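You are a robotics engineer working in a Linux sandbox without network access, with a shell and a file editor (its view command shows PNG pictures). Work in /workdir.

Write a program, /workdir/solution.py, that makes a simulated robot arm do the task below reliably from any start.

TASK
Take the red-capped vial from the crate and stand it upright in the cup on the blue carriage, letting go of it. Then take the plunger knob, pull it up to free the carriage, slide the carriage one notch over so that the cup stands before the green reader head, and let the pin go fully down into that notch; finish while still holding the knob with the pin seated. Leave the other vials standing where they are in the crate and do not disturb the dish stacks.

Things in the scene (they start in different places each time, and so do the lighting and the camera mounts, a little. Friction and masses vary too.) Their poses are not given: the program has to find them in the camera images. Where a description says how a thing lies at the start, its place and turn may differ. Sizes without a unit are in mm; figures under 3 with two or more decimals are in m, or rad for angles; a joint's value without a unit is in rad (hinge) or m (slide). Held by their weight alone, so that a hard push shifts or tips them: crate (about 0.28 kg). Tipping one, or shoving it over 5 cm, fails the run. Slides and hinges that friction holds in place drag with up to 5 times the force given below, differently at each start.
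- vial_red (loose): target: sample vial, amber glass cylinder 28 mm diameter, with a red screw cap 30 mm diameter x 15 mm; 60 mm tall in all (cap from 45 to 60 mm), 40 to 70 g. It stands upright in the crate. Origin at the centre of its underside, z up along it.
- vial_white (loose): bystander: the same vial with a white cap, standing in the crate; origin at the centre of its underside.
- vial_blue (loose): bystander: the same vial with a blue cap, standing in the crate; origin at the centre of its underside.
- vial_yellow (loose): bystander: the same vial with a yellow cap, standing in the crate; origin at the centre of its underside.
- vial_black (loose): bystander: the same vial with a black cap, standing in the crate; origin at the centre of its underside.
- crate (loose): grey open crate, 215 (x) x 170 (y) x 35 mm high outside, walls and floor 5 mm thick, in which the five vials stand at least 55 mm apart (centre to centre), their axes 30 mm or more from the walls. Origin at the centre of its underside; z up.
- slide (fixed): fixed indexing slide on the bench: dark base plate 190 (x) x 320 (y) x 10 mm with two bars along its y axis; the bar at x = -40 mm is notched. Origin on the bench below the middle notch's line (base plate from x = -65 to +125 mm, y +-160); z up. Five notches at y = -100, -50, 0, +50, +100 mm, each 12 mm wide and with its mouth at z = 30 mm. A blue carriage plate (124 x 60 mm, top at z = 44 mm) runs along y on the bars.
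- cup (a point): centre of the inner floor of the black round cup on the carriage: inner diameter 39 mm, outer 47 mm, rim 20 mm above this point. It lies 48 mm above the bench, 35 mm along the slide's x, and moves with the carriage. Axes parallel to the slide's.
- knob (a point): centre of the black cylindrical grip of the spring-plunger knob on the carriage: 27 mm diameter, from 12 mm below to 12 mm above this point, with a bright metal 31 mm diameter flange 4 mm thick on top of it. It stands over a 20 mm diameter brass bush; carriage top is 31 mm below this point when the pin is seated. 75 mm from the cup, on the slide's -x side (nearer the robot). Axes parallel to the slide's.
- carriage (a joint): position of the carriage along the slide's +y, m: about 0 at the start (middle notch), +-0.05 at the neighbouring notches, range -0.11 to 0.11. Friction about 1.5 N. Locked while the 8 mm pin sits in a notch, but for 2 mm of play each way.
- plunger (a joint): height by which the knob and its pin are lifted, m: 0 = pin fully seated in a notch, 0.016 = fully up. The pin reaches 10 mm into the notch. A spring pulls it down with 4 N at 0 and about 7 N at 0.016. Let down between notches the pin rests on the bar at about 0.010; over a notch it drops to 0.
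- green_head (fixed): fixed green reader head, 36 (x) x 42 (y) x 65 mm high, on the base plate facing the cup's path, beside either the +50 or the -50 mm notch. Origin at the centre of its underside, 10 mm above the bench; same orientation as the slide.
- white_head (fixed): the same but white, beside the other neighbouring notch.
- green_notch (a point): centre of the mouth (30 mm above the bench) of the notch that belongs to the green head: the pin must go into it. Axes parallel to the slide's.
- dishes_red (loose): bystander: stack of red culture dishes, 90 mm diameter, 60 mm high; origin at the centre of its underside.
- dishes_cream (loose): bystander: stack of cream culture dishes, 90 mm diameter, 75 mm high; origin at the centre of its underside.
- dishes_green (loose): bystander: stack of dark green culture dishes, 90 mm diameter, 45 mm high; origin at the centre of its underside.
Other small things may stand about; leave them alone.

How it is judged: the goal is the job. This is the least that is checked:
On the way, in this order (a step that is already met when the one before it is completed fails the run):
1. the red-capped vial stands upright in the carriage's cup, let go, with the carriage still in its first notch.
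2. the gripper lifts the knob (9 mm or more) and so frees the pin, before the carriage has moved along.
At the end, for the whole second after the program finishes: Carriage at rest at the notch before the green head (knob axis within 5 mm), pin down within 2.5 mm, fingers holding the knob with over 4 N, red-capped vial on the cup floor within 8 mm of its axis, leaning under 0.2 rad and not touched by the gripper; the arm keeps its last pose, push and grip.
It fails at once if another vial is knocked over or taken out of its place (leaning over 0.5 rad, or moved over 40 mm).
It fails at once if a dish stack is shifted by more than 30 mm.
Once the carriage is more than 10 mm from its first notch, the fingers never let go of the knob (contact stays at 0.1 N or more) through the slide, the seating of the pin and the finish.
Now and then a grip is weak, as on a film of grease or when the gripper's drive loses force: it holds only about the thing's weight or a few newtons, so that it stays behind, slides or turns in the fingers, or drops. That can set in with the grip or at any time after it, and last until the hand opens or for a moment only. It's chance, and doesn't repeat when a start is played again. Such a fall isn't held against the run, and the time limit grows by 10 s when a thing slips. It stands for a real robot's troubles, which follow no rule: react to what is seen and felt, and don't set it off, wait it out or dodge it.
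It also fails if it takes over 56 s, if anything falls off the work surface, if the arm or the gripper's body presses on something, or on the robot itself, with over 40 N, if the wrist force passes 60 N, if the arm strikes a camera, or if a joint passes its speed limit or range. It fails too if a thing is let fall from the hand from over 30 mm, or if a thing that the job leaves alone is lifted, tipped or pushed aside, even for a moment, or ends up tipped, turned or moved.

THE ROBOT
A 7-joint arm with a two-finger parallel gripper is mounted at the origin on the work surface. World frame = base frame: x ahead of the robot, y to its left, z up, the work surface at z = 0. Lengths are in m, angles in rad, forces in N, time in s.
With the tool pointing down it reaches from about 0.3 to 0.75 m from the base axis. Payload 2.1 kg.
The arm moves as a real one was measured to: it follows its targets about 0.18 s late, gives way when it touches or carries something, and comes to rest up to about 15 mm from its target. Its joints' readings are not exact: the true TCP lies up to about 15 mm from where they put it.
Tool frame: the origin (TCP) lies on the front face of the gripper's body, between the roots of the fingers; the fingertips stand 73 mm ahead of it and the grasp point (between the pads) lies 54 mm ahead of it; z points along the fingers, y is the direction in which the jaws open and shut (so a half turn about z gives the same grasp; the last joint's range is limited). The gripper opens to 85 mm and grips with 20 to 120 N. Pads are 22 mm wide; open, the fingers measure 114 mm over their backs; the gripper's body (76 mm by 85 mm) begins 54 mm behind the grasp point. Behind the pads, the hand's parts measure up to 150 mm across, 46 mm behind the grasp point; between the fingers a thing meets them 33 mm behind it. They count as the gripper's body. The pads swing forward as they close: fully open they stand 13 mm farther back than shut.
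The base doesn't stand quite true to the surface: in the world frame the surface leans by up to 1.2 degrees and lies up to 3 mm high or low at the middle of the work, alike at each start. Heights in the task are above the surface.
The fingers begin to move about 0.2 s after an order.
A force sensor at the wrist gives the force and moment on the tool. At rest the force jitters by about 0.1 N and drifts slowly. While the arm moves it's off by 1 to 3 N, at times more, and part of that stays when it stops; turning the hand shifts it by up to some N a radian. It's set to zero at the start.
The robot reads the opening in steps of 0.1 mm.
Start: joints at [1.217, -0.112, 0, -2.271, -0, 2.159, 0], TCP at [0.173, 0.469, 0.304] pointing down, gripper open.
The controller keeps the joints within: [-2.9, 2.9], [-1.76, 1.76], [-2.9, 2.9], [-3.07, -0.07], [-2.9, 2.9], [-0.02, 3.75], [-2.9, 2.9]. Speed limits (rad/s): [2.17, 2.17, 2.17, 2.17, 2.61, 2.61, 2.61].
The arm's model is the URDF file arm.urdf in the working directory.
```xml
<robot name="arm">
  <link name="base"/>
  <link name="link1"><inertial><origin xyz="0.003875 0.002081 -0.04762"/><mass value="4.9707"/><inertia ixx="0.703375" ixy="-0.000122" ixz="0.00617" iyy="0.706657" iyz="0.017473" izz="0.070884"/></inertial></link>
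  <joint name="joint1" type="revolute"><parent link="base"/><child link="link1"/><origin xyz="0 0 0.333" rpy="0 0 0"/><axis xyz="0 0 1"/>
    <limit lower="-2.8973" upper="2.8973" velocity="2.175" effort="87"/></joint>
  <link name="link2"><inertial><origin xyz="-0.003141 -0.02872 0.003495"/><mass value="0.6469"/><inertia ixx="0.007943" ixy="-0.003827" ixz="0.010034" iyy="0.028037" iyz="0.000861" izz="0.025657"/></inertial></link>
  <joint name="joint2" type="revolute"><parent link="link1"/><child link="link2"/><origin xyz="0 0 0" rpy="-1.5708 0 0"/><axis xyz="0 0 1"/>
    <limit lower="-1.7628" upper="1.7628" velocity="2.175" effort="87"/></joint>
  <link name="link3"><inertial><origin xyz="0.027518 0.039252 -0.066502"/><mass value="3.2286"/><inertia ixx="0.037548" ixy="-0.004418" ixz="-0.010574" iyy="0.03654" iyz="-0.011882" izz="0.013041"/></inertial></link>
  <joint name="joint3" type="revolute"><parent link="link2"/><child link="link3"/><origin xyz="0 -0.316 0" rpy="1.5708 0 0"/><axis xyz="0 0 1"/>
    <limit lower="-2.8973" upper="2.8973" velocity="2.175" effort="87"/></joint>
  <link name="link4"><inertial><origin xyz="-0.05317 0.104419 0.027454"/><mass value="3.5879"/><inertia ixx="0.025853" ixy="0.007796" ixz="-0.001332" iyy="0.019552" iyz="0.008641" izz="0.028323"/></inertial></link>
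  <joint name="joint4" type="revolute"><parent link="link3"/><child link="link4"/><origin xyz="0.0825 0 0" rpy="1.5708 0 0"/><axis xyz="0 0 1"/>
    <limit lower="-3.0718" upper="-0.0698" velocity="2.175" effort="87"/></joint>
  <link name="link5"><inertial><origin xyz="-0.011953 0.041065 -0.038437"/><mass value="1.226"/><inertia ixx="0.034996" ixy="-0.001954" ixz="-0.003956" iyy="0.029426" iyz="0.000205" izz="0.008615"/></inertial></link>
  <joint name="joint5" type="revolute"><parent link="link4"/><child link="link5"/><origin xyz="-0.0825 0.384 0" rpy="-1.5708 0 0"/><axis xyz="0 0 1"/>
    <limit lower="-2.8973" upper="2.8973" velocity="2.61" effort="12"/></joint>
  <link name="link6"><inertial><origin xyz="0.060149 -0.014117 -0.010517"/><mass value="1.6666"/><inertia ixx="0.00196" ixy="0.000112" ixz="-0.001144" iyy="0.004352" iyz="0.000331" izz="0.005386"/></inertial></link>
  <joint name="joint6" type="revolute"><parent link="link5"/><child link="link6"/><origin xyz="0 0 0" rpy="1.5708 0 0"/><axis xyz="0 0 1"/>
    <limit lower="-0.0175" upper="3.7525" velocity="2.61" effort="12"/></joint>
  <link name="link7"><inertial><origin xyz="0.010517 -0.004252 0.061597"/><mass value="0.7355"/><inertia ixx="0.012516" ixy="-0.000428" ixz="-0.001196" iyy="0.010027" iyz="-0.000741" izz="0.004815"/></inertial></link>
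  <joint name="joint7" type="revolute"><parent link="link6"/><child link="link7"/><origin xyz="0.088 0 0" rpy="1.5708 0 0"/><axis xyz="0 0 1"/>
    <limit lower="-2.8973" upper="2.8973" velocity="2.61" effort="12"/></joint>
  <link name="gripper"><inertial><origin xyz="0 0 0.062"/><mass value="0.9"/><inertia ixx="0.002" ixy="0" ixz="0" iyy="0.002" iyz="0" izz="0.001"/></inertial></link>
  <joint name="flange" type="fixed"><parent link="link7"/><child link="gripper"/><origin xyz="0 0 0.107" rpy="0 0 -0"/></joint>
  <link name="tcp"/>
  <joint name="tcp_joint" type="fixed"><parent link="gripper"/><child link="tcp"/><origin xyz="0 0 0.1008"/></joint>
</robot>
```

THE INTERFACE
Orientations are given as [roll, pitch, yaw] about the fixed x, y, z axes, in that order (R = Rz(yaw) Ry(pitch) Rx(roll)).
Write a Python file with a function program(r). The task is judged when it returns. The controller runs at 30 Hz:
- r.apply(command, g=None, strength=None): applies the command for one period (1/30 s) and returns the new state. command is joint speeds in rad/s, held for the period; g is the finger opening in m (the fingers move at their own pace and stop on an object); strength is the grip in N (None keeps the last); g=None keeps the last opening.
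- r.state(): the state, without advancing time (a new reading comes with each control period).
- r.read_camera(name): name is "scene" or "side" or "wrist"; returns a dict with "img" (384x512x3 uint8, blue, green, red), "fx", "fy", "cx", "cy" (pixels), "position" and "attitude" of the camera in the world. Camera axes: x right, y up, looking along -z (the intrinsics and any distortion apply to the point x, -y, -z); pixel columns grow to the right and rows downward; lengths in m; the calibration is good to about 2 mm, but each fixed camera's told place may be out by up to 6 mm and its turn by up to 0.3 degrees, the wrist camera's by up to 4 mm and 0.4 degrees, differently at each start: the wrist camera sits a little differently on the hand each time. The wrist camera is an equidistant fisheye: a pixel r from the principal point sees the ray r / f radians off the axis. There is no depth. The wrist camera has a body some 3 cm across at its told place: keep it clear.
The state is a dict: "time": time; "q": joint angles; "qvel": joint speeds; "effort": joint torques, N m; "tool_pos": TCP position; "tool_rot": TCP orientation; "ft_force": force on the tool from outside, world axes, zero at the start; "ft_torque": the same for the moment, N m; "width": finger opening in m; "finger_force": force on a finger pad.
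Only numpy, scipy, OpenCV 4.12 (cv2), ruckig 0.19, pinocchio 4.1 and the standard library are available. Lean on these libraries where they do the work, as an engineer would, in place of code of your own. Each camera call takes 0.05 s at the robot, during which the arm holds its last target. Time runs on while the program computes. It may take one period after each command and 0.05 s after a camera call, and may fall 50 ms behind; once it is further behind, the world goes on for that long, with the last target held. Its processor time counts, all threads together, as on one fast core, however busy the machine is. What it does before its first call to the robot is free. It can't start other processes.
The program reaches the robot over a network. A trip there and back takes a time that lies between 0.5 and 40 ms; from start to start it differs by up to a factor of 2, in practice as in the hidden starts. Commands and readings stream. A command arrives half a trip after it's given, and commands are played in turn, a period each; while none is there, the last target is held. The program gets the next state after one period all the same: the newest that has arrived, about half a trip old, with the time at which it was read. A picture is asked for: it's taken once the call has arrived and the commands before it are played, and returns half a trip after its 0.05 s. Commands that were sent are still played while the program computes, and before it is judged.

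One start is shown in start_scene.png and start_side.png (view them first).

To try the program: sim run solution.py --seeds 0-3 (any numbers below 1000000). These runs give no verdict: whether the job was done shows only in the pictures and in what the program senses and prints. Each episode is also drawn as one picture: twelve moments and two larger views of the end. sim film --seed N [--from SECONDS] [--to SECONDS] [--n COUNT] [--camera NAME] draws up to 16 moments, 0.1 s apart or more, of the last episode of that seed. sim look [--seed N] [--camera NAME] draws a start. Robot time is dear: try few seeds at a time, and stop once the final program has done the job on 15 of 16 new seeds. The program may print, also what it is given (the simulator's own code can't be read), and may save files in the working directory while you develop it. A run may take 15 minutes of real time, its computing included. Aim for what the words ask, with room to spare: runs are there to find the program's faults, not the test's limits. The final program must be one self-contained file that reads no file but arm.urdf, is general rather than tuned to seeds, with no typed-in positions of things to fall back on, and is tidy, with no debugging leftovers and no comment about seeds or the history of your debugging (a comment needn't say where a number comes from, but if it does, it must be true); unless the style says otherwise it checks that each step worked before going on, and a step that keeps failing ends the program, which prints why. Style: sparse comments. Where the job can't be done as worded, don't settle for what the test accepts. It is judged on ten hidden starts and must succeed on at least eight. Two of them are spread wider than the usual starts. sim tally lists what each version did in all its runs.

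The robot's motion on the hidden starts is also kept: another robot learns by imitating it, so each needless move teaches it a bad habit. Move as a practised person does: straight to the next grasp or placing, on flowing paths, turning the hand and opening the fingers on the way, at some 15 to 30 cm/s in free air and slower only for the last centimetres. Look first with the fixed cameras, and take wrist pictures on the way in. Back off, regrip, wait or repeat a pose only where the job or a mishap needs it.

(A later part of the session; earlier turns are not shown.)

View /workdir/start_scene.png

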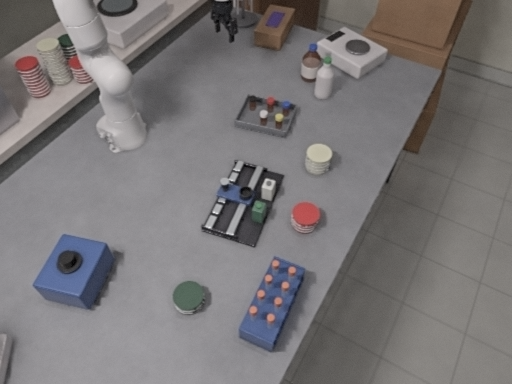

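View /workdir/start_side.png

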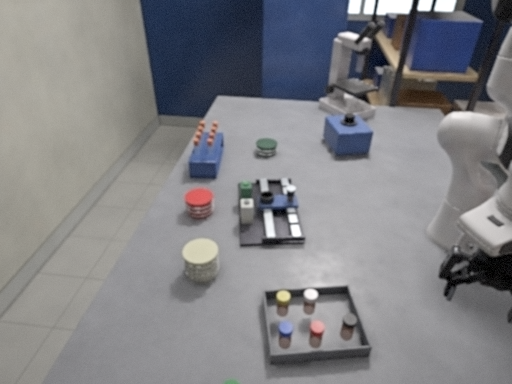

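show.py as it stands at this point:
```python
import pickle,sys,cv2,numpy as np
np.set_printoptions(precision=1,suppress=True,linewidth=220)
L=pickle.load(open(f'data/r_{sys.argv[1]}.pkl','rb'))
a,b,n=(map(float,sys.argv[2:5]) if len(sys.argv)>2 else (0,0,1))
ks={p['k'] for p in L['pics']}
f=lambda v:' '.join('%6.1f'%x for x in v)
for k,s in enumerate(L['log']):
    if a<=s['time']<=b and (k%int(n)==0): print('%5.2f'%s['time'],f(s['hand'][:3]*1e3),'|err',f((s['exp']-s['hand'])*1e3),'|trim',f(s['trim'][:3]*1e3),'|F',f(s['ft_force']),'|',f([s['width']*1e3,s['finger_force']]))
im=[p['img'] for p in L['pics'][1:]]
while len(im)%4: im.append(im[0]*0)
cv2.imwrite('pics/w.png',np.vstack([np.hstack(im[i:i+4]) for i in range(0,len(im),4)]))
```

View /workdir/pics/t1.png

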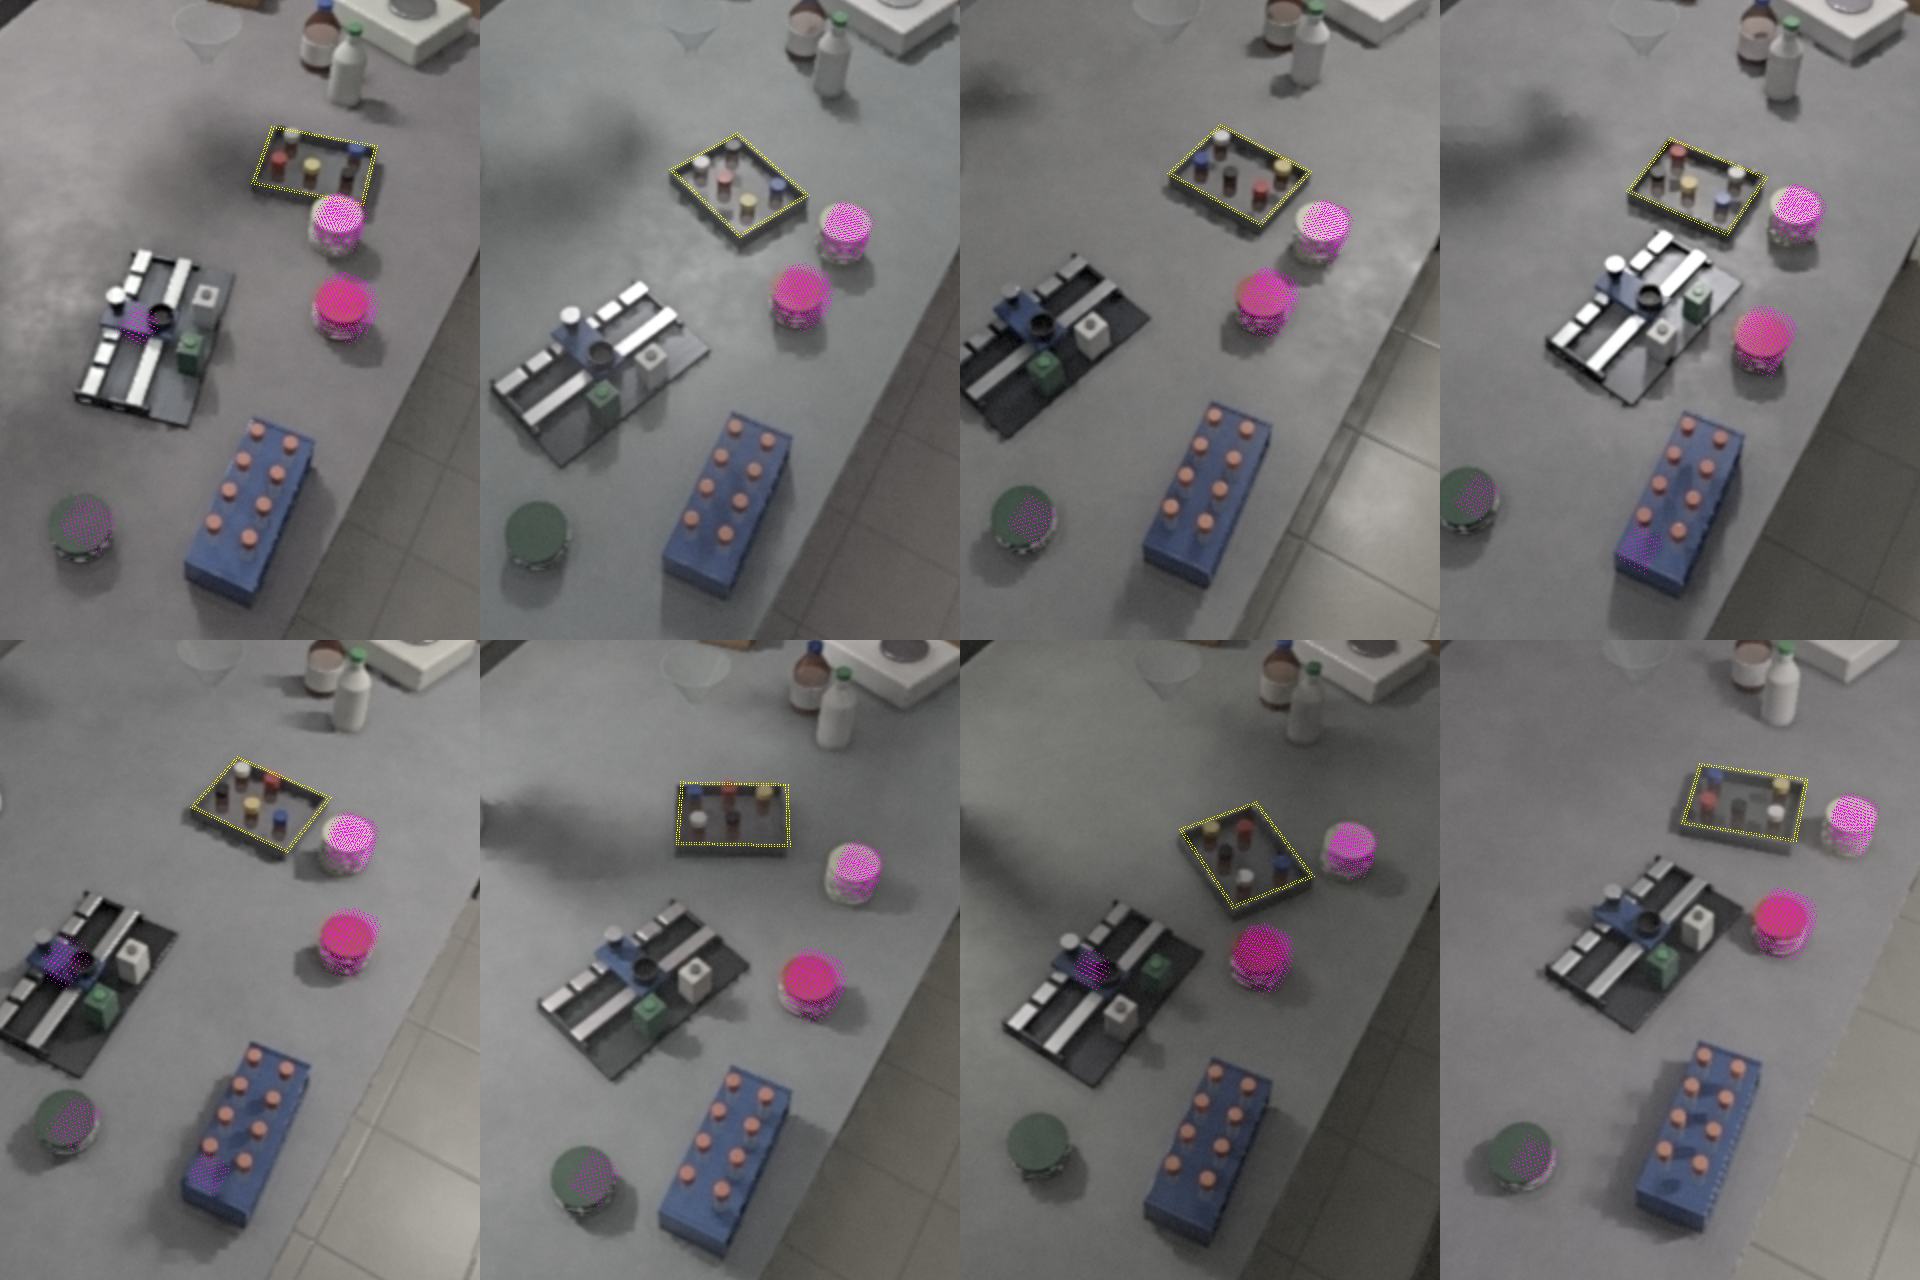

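```bash
cd /workdir; python3 show.py 6038 1.9 13.5 3
```

```text
 1.92  443.5  360.3  154.6 |err    2.0    0.5    0.2    1.3   -5.5   -0.5 |trim    0.2    0.1    0.1 |F    0.6   -1.6   -0.9 |   54.0    0.0
 2.02  465.4  352.8  149.2 |err    1.7    0.1    0.1    0.5   -3.4   -1.2 |trim    0.2    0.2    0.1 |F    0.0   -0.1    0.6 |   54.0    0.0
 2.12  486.4  344.7  143.5 |err    7.1   -2.3   -1.6    1.6   -0.2  -23.4 |trim    0.2    0.2    0.1 |F    0.2   -1.5    0.5 |   54.0    0.0
 2.28  508.8  330.9  134.0 |err    2.5    1.1    0.6    3.2   -2.4   -4.9 |trim    0.3    0.2    0.1 |F    1.8   -1.6    0.1 |   54.0    0.0
 2.38  514.8  325.9  127.4 |err    3.1    0.5    0.1    3.6   -2.4   -7.8 |trim    0.4    0.2    0.2 |F    0.3   -1.7    1.6 |   54.0    0.0
 2.48  518.4  324.6  116.3 |err    2.7   -0.2    0.4    2.6   -1.8   -5.5 |trim    0.6    0.2    0.2 |F    0.0   -1.6    0.1 |   54.0    0.0
 2.58  521.6  322.2  103.8 |err    2.7    1.5   -3.1    4.7   -3.4    0.1 |trim    0.6    0.2    0.2 |F    0.4   -1.9   -1.2 |   54.0    0.0
 2.75  526.8  319.5   88.3 |err    0.7    3.4   -0.6    5.6   -1.7    4.0 |trim    0.7    0.4    0.2 |F    0.5   -1.7   -0.7 |   54.0    0.0
 2.85  527.7  320.1   83.4 |err    1.1    2.7   -1.4    4.5   -1.0    3.2 |trim    0.7    0.7    0.1 |F    0.9   -1.8    0.2 |   54.0    0.0
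 2.95  527.1  322.0   77.4 |err    1.6    0.7   -1.0    1.9   -1.2    2.0 |trim    0.9    0.9   -0.1 |F   -0.2   -1.1    0.3 |   54.0    0.0
 3.05  527.3  320.9   68.4 |err    1.3    1.8    0.3    5.3   -2.0    2.6 |trim    1.0    1.0   -0.1 |F   -0.1   -1.9   -0.3 |   54.0    0.0
 3.15  528.2  320.8   60.1 |err    0.2    1.8    0.5    3.0   -0.4    2.8 |trim    1.1    1.1   -0.1 |F    0.3   -1.4   -0.2 |   54.0    0.0
 3.25  527.6  321.1   52.9 |err    0.7    1.4   -0.3    2.9   -1.7    2.3 |trim    1.1    1.2   -0.0 |F    0.5   -1.6   -0.3 |   54.0    0.0
 3.35  527.4  321.2   45.7 |err    0.6    1.2   -0.8    3.8   -0.6    2.3 |trim    1.1    1.3   -0.1 |F    0.1   -1.6   -0.6 |   54.0    0.0
 3.45  527.8  321.3   41.0 |err    0.1    1.1   -0.8    2.2    0.8    3.7 |trim    1.2    1.4   -0.2 |F    0.1   -1.5   -0.8 |   54.0    0.0
 3.55  527.6  321.1   40.3 |err    0.1    1.3   -1.0    2.0   -0.1    3.3 |trim    1.2    1.6   -0.3 |F    0.3   -1.4    0.5 |   43.3    0.0
 3.65  527.5  321.2   40.3 |err    0.3    1.1   -0.9    2.0   -0.2    2.7 |trim    1.2    1.8   -0.4 |F   -1.3   -4.0   12.3 |   28.7   40.0
 3.75  527.6  321.5   40.4 |err    0.1    0.8   -1.1    1.6    0.2    2.5 |trim    1.3    2.0   -0.6 |F    0.4   -1.2    1.2 |   28.6   39.6
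 3.85  527.6  321.5   40.4 |err    0.1    0.8   -1.1    1.7    0.2    2.5 |trim    1.3    2.1   -0.8 |F    0.2   -1.7    1.6 |   28.6   39.6
 3.95  527.7  321.6   40.6 |err    0.0    0.7   -0.6    1.4    0.5    2.5 |trim    1.3    2.2   -0.9 |F    0.2   -1.6   -1.3 |   28.6   39.4
 4.05  528.6  322.7   44.1 |err   -0.8   -0.4    0.6   -2.3    3.4    2.4 |trim    1.3    2.3   -0.9 |F    0.2   -1.8   -2.0 |   28.6   39.4
 4.15  528.4  323.7   55.5 |err   -0.7   -1.4    0.6   -4.6    3.1   -1.9 |trim    1.2    2.2   -0.9 |F    0.9   -1.4   -2.7 |   28.6   39.4
 4.33  528.1  324.1   88.8 |err   -0.3   -1.8   -2.1   -4.2    1.9   -2.1 |trim    1.2    2.2   -0.9 |F    0.8   -2.0   -1.0 |   28.6   39.4
 4.42  528.1  325.6  106.6 |err   -0.4   -3.2   -0.1   -7.0    2.3   -3.8 |trim    1.2    2.2   -0.9 |F    0.4   -0.7   -0.3 |   28.6   39.4
 4.53  527.3  323.5  122.4 |err   -0.1   -1.7    3.1   -1.6    0.7   -2.9 |trim    1.2    2.1   -0.9 |F   -0.4   -1.2   -1.3 |   28.6   39.4
 4.62  526.8  320.4  138.2 |err   -1.9   -2.0    2.7   -5.2    4.2   -0.9 |trim    1.2    2.0   -0.8 |F   -0.2   -0.1    0.4 |   28.6   39.4
 4.72  524.6  311.2  148.3 |err   -2.4   -1.9    1.4   -7.7    4.6    2.6 |trim    1.1    2.0   -0.7 |F    0.6    0.4    0.3 |   28.6   39.4
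 4.83  520.6  294.1  150.5 |err   -1.1    0.2    1.9   -3.3    0.2   -0.9 |trim    1.0    1.9   -0.7 |F   -0.2    0.0   -1.1 |   28.6   39.4
 4.92  519.2  274.0  151.2 |err   -2.4   -0.5    1.3   -8.9    4.1    4.0 |trim    1.0    1.9   -0.6 |F    0.9   -0.2   -1.9 |   28.6   39.4
 5.03  516.8  247.9  152.4 |err   -2.7    0.3    0.2   -4.8    3.8   -0.2 |trim    1.0    1.9   -0.6 |F    1.5   -1.2   -1.0 |   28.6   39.4
 5.12  513.1  221.6  152.4 |err   -1.6   -0.2    0.1   -4.4    1.1    2.2 |trim    0.9    1.9   -0.6 |F    0.5   -1.8   -0.8 |   28.6   39.4
 5.22  511.4  196.1  152.1 |err   -2.6   -1.5    0.4   -6.1    5.4    0.2 |trim    0.9    1.9   -0.6 |F    0.4   -2.7   -0.4 |   28.6   39.4
 5.33  507.7  168.0  151.7 |err   -1.7   -0.2    0.9   -0.8    0.2    0.2 |trim    0.9    1.9   -0.6 |F    0.7   -2.0   -0.9 |   28.6   39.4
 5.42  505.7  141.8  152.0 |err   -2.4   -0.8    0.5   -4.4    2.7    1.8 |trim    0.9    1.9   -0.6 |F    0.3   -1.0   -0.2 |   28.6   39.4
 5.53  502.9  114.8  152.1 |err   -2.3   -0.6    0.5   -2.3    2.9   -1.2 |trim    0.8    1.9   -0.6 |F    0.1   -1.1   -0.8 |   28.6   39.4
 5.62  498.9   87.8  151.6 |err   -1.0   -0.4    0.9   -1.3   -2.0    1.4 |trim    0.8    1.9   -0.6 |F    0.1   -1.4   -0.7 |   28.6   39.4
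 5.72  497.6   61.6  152.0 |err   -2.4   -1.0    0.6   -3.3    2.8   -0.9 |trim    0.8    1.9   -0.6 |F   -0.1   -1.1    0.9 |   28.6   39.4
 5.83  494.2   34.2  151.6 |err   -1.7   -0.4    0.9   -0.4    0.5   -0.1 |trim    0.8    1.9   -0.6 |F    0.6   -1.4   -1.0 |   28.6   39.4
 5.92  490.9    8.0  151.4 |err   -1.1   -1.0    1.1   -2.1   -1.9   -0.5 |trim    0.7    1.9   -0.6 |F   -0.9   -0.2   -1.0 |   28.6   39.4
 6.03  488.6  -18.7  151.9 |err   -1.4   -1.1    0.6   -1.5   -1.8   -1.6 |trim    0.7    1.8   -0.6 |F   -0.3   -1.6   -0.8 |   28.6   39.4
 6.12  485.6  -45.6  151.7 |err   -1.1   -1.0    0.8   -0.8   -2.6   -0.9 |trim    0.7    1.8   -0.5 |F    0.4   -2.3   -1.2 |   28.6   39.4
 6.22  482.2  -71.9  151.4 |err   -0.4   -1.5    1.2   -0.9   -3.1   -3.3 |trim    0.7    1.8   -0.5 |F   -0.7   -1.2   -1.4 |   28.6   39.4
 6.33  478.6  -97.9  151.6 |err    0.5   -2.2    0.9   -0.9   -2.0   -2.7 |trim    0.7    1.8   -0.5 |F   -0.8   -0.9   -1.0 |   28.6   39.4
 6.49  475.6 -142.4  152.0 |err   -1.0   -2.4    0.6   -4.9    1.8   -2.5 |trim    0.7    1.8   -0.5 |F    0.3   -2.1   -0.6 |   28.6   39.4
 6.59  473.0 -166.8  151.3 |err   -1.0   -4.0    1.4   -3.2   -0.5   -3.3 |trim    0.7    1.7   -0.5 |F    0.2   -1.8   -0.0 |   28.6   39.4
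 6.69  471.4 -188.1  151.3 |err   -1.3   -5.5    1.7    0.5   -2.7   -5.2 |trim    0.7    1.7   -0.5 |F    0.4   -0.4   -1.4 |   28.6   39.4
 6.79  469.9 -206.5  151.2 |err   -1.6   -4.1    1.6   -0.3   -0.1   -1.1 |trim    0.6    1.5   -0.4 |F    0.7   -2.3   -0.8 |   28.6   39.4
 6.89  467.1 -217.9  147.9 |err    0.3   -3.7    2.1   -1.1   -4.5   -2.8 |trim    0.6    1.4   -0.3 |F    0.3   -3.1   -0.8 |   28.6   39.4
 7.06  466.1 -223.4  137.1 |err   -0.3   -4.4    1.9   -0.7   -4.9   -1.3 |trim    0.6    1.2   -0.3 |F    0.7   -1.8   -0.6 |   28.6   39.4
 7.16  464.6 -224.8  130.4 |err   -0.1   -3.2    1.6   -0.3   -5.0   -0.1 |trim    0.5    0.9   -0.1 |F    0.5   -1.2   -1.0 |   28.6   39.4
 7.26  462.3 -227.1  123.9 |err    0.5   -0.9    1.1   -0.8   -2.1    0.7 |trim    0.5    0.7   -0.0 |F    0.2   -1.9   -1.0 |   28.6   39.4
 7.36  460.0 -227.9  118.3 |err    1.2   -0.3    0.5   -1.2   -3.0    1.3 |trim    0.6    0.6    0.1 |F   -0.1   -1.6   -1.7 |   28.6   39.4
 7.46  459.7 -227.7  116.7 |err    0.3   -0.5   -0.2   -0.8   -1.4    2.3 |trim    0.7    0.6    0.1 |F   -0.3   -1.2   -1.1 |   28.6   39.4
 7.56  459.8 -227.6  116.6 |err    0.1   -0.7   -0.3   -0.8   -1.7    1.4 |trim    0.8    0.5    0.1 |F    0.2   -1.4   -0.5 |   28.6   39.4
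 7.66  459.9 -226.8  114.2 |err    0.0   -1.4    0.1   -1.8   -3.1   -1.4 |trim    0.8    0.4    0.0 |F   -0.0   -1.8    0.3 |   28.6   39.4
 7.76  460.4 -226.1  106.9 |err   -0.6   -2.2    1.1   -1.6   -2.1   -1.4 |trim    0.8    0.2    0.1 |F    0.1   -1.3   -0.5 |   28.6   39.4
 7.86  459.9 -227.1   98.7 |err    0.0   -1.1    1.6    0.5   -3.6   -0.9 |trim    0.7    0.1    0.2 |F   -0.2   -1.7   -1.2 |   28.6   39.4
 7.96  459.6 -228.1   94.2 |err    0.3   -0.2    0.5   -0.7   -3.1    1.2 |trim    0.8   -0.0    0.3 |F    0.0   -1.7   -1.3 |   28.6   39.4
 8.06  460.1 -228.3   93.5 |err   -0.3    0.1   -1.0   -1.1   -0.4    0.9 |trim    0.8   -0.0    0.3 |F    0.4   -1.7   -0.2 |   28.6   39.4
 8.16  460.0 -227.1   91.2 |err   -0.1   -1.2   -0.8   -2.4   -1.2   -0.8 |trim    0.7   -0.0    0.2 |F    0.0   -1.5   -0.3 |   28.6   39.4
 8.26  461.6 -226.7   88.2 |err   -1.5    0.2   -0.3    1.0    4.4   -0.4 |trim    0.7   -0.2    0.1 |F    1.2   -1.1    1.3 |   28.6   39.5
 8.36  462.3 -226.9   88.1 |err   -2.3    0.4   -0.2    1.1    7.7   -0.7 |trim    0.4   -0.1    0.1 |F    0.6   -2.0    3.2 |   28.6   39.8
 8.46  461.9 -227.0   88.2 |err   -1.9    0.5   -0.3    2.0    5.5   -3.5 |trim    0.1   -0.0    0.0 |F    0.2   -1.4   -0.4 |   30.0    1.8
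 8.56  461.5 -226.7   88.0 |err   -1.4    0.2   -0.1    0.8    3.9   -2.8 |trim   -0.1    0.0   -0.0 |F    0.5   -1.0   -0.2 |   44.3    0.0
 8.73  461.4 -226.6   88.0 |err   -1.4    0.1   -0.1    0.7    3.8   -2.7 |trim   -0.2    0.0   -0.0 |F    0.2   -1.5   -0.2 |   60.0    0.0
 8.83  461.2 -226.6   87.8 |err   -1.3   -0.1   -0.1    0.4    3.3   -2.6 |trim   -0.4    0.0   -0.0 |F    0.6   -1.6    0.7 |   60.0    0.0
 8.93  457.5 -226.3   84.9 |err    0.2   -1.1    0.2   -0.9   -0.9   -0.7 |trim   -0.5   -0.0   -0.0 |F    1.5   -1.2    0.4 |   60.0    0.0
 9.03  449.8 -229.2   79.6 |err    0.9    1.0    1.0    3.9    1.2    0.8 |trim   -0.5   -0.1    0.0 |F    1.8   -0.7   -0.6 |   60.0    0.0
 9.13  436.8 -230.8   74.9 |err    1.3    1.9    1.3    1.5    2.3    4.3 |trim   -0.4   -0.0    0.1 |F    1.0   -1.6   -1.2 |   60.0    0.0
 9.23  421.3 -231.6   71.0 |err    1.2    2.1    0.7    1.5   -0.2    1.5 |trim   -0.4    0.0    0.1 |F    0.5   -1.1   -0.5 |   60.0    0.0
 9.33  406.9 -232.7   67.4 |err   -0.3    2.4    0.4    3.6    3.0    1.5 |trim   -0.4    0.1    0.1 |F   -0.1   -2.2   -0.4 |   60.0    0.0
 9.43  393.0 -233.0   65.6 |err    0.8    2.0    1.0    1.2   -3.4    1.5 |trim   -0.4    0.2    0.1 |F   -1.5   -1.6   -0.3 |   60.0    0.0
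 9.53  386.9 -233.1   66.0 |err   -0.7    1.3    0.6    3.1   -4.2   -4.2 |trim   -0.3    0.4    0.2 |F   -0.4   -1.5    0.4 |   60.0    0.0
 9.63  385.5 -232.1   65.7 |err   -1.7   -0.4    1.0    0.9   -2.5   -1.9 |trim   -0.5    0.4    0.3 |F    0.2   -1.2    0.1 |   60.0    0.0
 9.73  383.4 -232.8   65.0 |err    0.1    0.1    1.7    1.2   -6.2   -2.7 |trim   -0.7    0.4    0.5 |F    0.4   -1.5   -0.3 |   58.6    0.0
 9.83  383.1 -233.7   65.5 |err    0.4    1.0    1.1    1.2   -4.8   -1.2 |trim   -0.6    0.5    0.7 |F    0.1   -1.9   -0.3 |   44.3    0.0
 9.93  383.6 -230.5   66.3 |err   -0.1   -2.2    0.4   -3.9   -2.9   -4.3 |trim   -0.6    0.6    0.8 |F   -5.8    0.8    9.8 |   29.5   24.8
10.03  383.3 -230.4   66.7 |err    0.3   -2.3   -0.1   -4.5   -0.9   -3.9 |trim   -0.6    0.2    0.9 |F    3.3    1.9   -3.5 |   28.4   59.4
10.20  383.4 -230.2   66.6 |err   -0.1   -0.2    0.0    0.1   -0.0   -0.6 |trim   -0.6    0.1    0.9 |F    1.0   -1.2   -0.3 |   28.4   59.5
10.30  383.5 -230.2   66.7 |err   -0.2   -0.2    0.2    0.1    0.2   -0.6 |trim   -0.6    0.1    0.9 |F    1.2   -1.9   -3.1 |   28.4   59.4
10.40  383.5 -230.3   68.8 |err   -0.2   -0.0    0.8    0.8    0.0    0.2 |trim   -0.6    0.0    0.9 |F    1.8    0.1   -6.1 |   28.4   59.3
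10.50  383.4 -230.3   73.4 |err   -0.1   -0.1    1.0    2.7   -1.3   -1.7 |trim   -0.7    0.0    1.0 |F    1.5   -0.9   -5.8 |   28.4   59.4
10.60  383.3 -230.2   78.2 |err   -0.1   -0.1    1.3    1.8    0.2   -0.6 |trim   -0.7    0.0    1.1 |F    2.3   -1.5   -7.2 |   28.4   59.5
10.70  383.3 -230.1   82.0 |err   -0.1   -0.2    2.3    2.1    0.3   -2.6 |trim   -0.7    0.0    1.2 |F    2.1   -2.4   -7.4 |   28.4   59.5
10.87  383.3 -230.2   82.8 |err    0.0   -0.2    1.9    3.1   -1.1   -3.7 |trim   -0.7   -0.0    1.4 |F    3.2   -3.1  -11.0 |   28.2   60.0
10.97  383.1 -230.4   83.0 |err    0.6   -1.1    2.6    2.3   -2.5   -2.9 |trim   -0.6   -0.1    1.7 |F    7.2   -0.2  -20.3 |   28.2   60.4
11.07  383.4 -230.7   82.9 |err    0.7   -5.5    3.0   -4.1   -4.3   -2.1 |trim   -0.6   -0.3    2.0 |F    1.1    5.2  -10.6 |   28.2   61.0
11.17  383.3 -232.8   83.0 |err    1.1  -10.2    2.9  -14.2   -6.6   -2.4 |trim   -0.5   -0.9    2.3 |F    1.7    8.4  -13.8 |   28.2   60.8
11.27  383.4 -242.2   83.3 |err    1.4   -7.8    2.7   -9.7   -5.3    0.1 |trim   -0.4   -1.8    2.5 |F    5.6    7.0  -18.9 |   28.2   60.6
11.37  384.1 -252.2   83.4 |err    1.0   -4.8    2.6   -6.9   -3.0    1.5 |trim   -0.3   -2.3    2.8 |F    1.9    6.7  -11.9 |   28.2   61.0
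11.47  384.2 -260.1   83.6 |err    1.3   -3.8    2.4   -5.7   -4.0    1.4 |trim   -0.2   -2.7    3.0 |F    3.8    6.5  -17.2 |   28.2   60.7
11.57  384.5 -267.1   83.7 |err    1.3   -3.8    2.2   -5.3   -4.7    1.8 |trim   -0.1   -3.0    3.2 |F    2.5    7.1  -14.9 |   28.2   60.8
11.67  384.8 -273.6   83.8 |err    1.5   -2.6    2.1   -4.1   -3.4    2.2 |trim    0.1   -3.4    3.4 |F    3.5    5.3  -15.4 |   28.2   60.8
11.77  385.0 -276.3   83.9 |err    1.7   -1.8    2.1   -1.1   -4.4    2.1 |trim    0.3   -3.7    3.7 |F    2.2    4.9  -14.6 |   28.2   60.8
11.87  384.9 -276.3   83.9 |err    1.8   -1.9    2.1   -1.2   -4.4    1.9 |trim    0.5   -4.0    4.0 |F    2.7    5.8  -14.9 |   28.2   60.8
11.97  384.9 -276.4   83.9 |err    1.8   -1.8    2.0   -1.1   -4.4    1.3 |trim    0.8   -4.3    4.3 |F    3.1    5.9  -15.5 |   28.2   60.8
12.07  384.9 -276.5   83.9 |err    1.8   -1.8    2.0   -1.1   -4.4    1.4 |trim    1.1   -4.5    4.6 |F    3.4    5.9  -16.3 |   28.2   60.8
12.17  384.9 -276.5   83.9 |err    1.8   -1.7    2.0   -1.1   -4.3    1.5 |trim    1.3   -4.8    4.9 |F    3.8    5.8  -17.0 |   28.2   60.7
12.27  384.9 -276.5   83.9 |err    1.8   -1.7    2.0   -1.1   -4.3    1.4 |trim    1.6   -5.1    5.2 |F    3.3    6.1  -17.1 |   28.2   60.7
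12.37  384.9 -276.6   84.0 |err    1.8   -1.6    2.0   -1.1   -4.3    1.4 |trim    1.9   -5.3    5.5 |F    3.7    5.9  -17.5 |   28.2   60.7
12.47  384.9 -276.6   84.0 |err    1.8   -1.6    2.0   -1.0   -4.2    1.4 |trim    2.2   -5.6    5.8 |F    4.0    5.8  -18.3 |   28.2   60.7
12.57  384.9 -276.6   84.0 |err    1.8   -1.6    2.0   -1.0   -4.2    1.3 |trim    2.4   -5.8    6.1 |F    3.9    6.0  -18.4 |   28.2   60.7
12.67  384.9 -276.7   84.0 |err    1.8   -1.6    2.0   -1.0   -4.2    1.3 |trim    2.7   -6.0    6.4 |F    3.8    6.1  -18.8 |   28.2   60.6
12.77  384.9 -276.7   84.0 |err    1.8   -1.5    1.9   -1.0   -4.2    1.2 |trim    3.0   -6.3    6.7 |F    4.2    6.1  -19.3 |   28.2   60.6
12.87  384.9 -276.7   84.0 |err    1.8   -1.5    1.9   -1.0   -4.2    1.2 |trim    3.3   -6.5    7.0 |F    4.1    5.9  -19.7 |   28.2   60.6
12.97  384.9 -276.7   84.0 |err    1.8   -1.5    1.9   -0.9   -4.1    1.1 |trim    3.5   -6.7    7.3 |F    3.9    6.0  -20.1 |   28.2   60.6
13.07  384.9 -276.8   84.0 |err    1.8   -1.5    1.9   -0.9   -4.1    1.1 |trim    3.8   -6.9    7.6 |F    4.2    6.3  -20.7 |   28.2   60.6
13.17  384.9 -276.8   84.1 |err    1.8   -1.4    1.9   -0.9   -4.1    1.0 |trim    4.1   -7.2    7.8 |F    4.3    6.0  -20.7 |   28.2   60.6
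13.27  384.9 -276.8   84.1 |err    1.8   -1.4    1.9   -0.9   -4.1    1.0 |trim    4.3   -7.4    8.1 |F    4.4    6.1  -21.1 |   28.2   60.6
13.43  384.9 -276.8   84.0 |err    1.8   -1.4    1.9   -0.9   -4.2    0.9 |trim    4.4   -7.4    8.2 |F    4.7    6.0  -20.4 |   28.2   60.5
```

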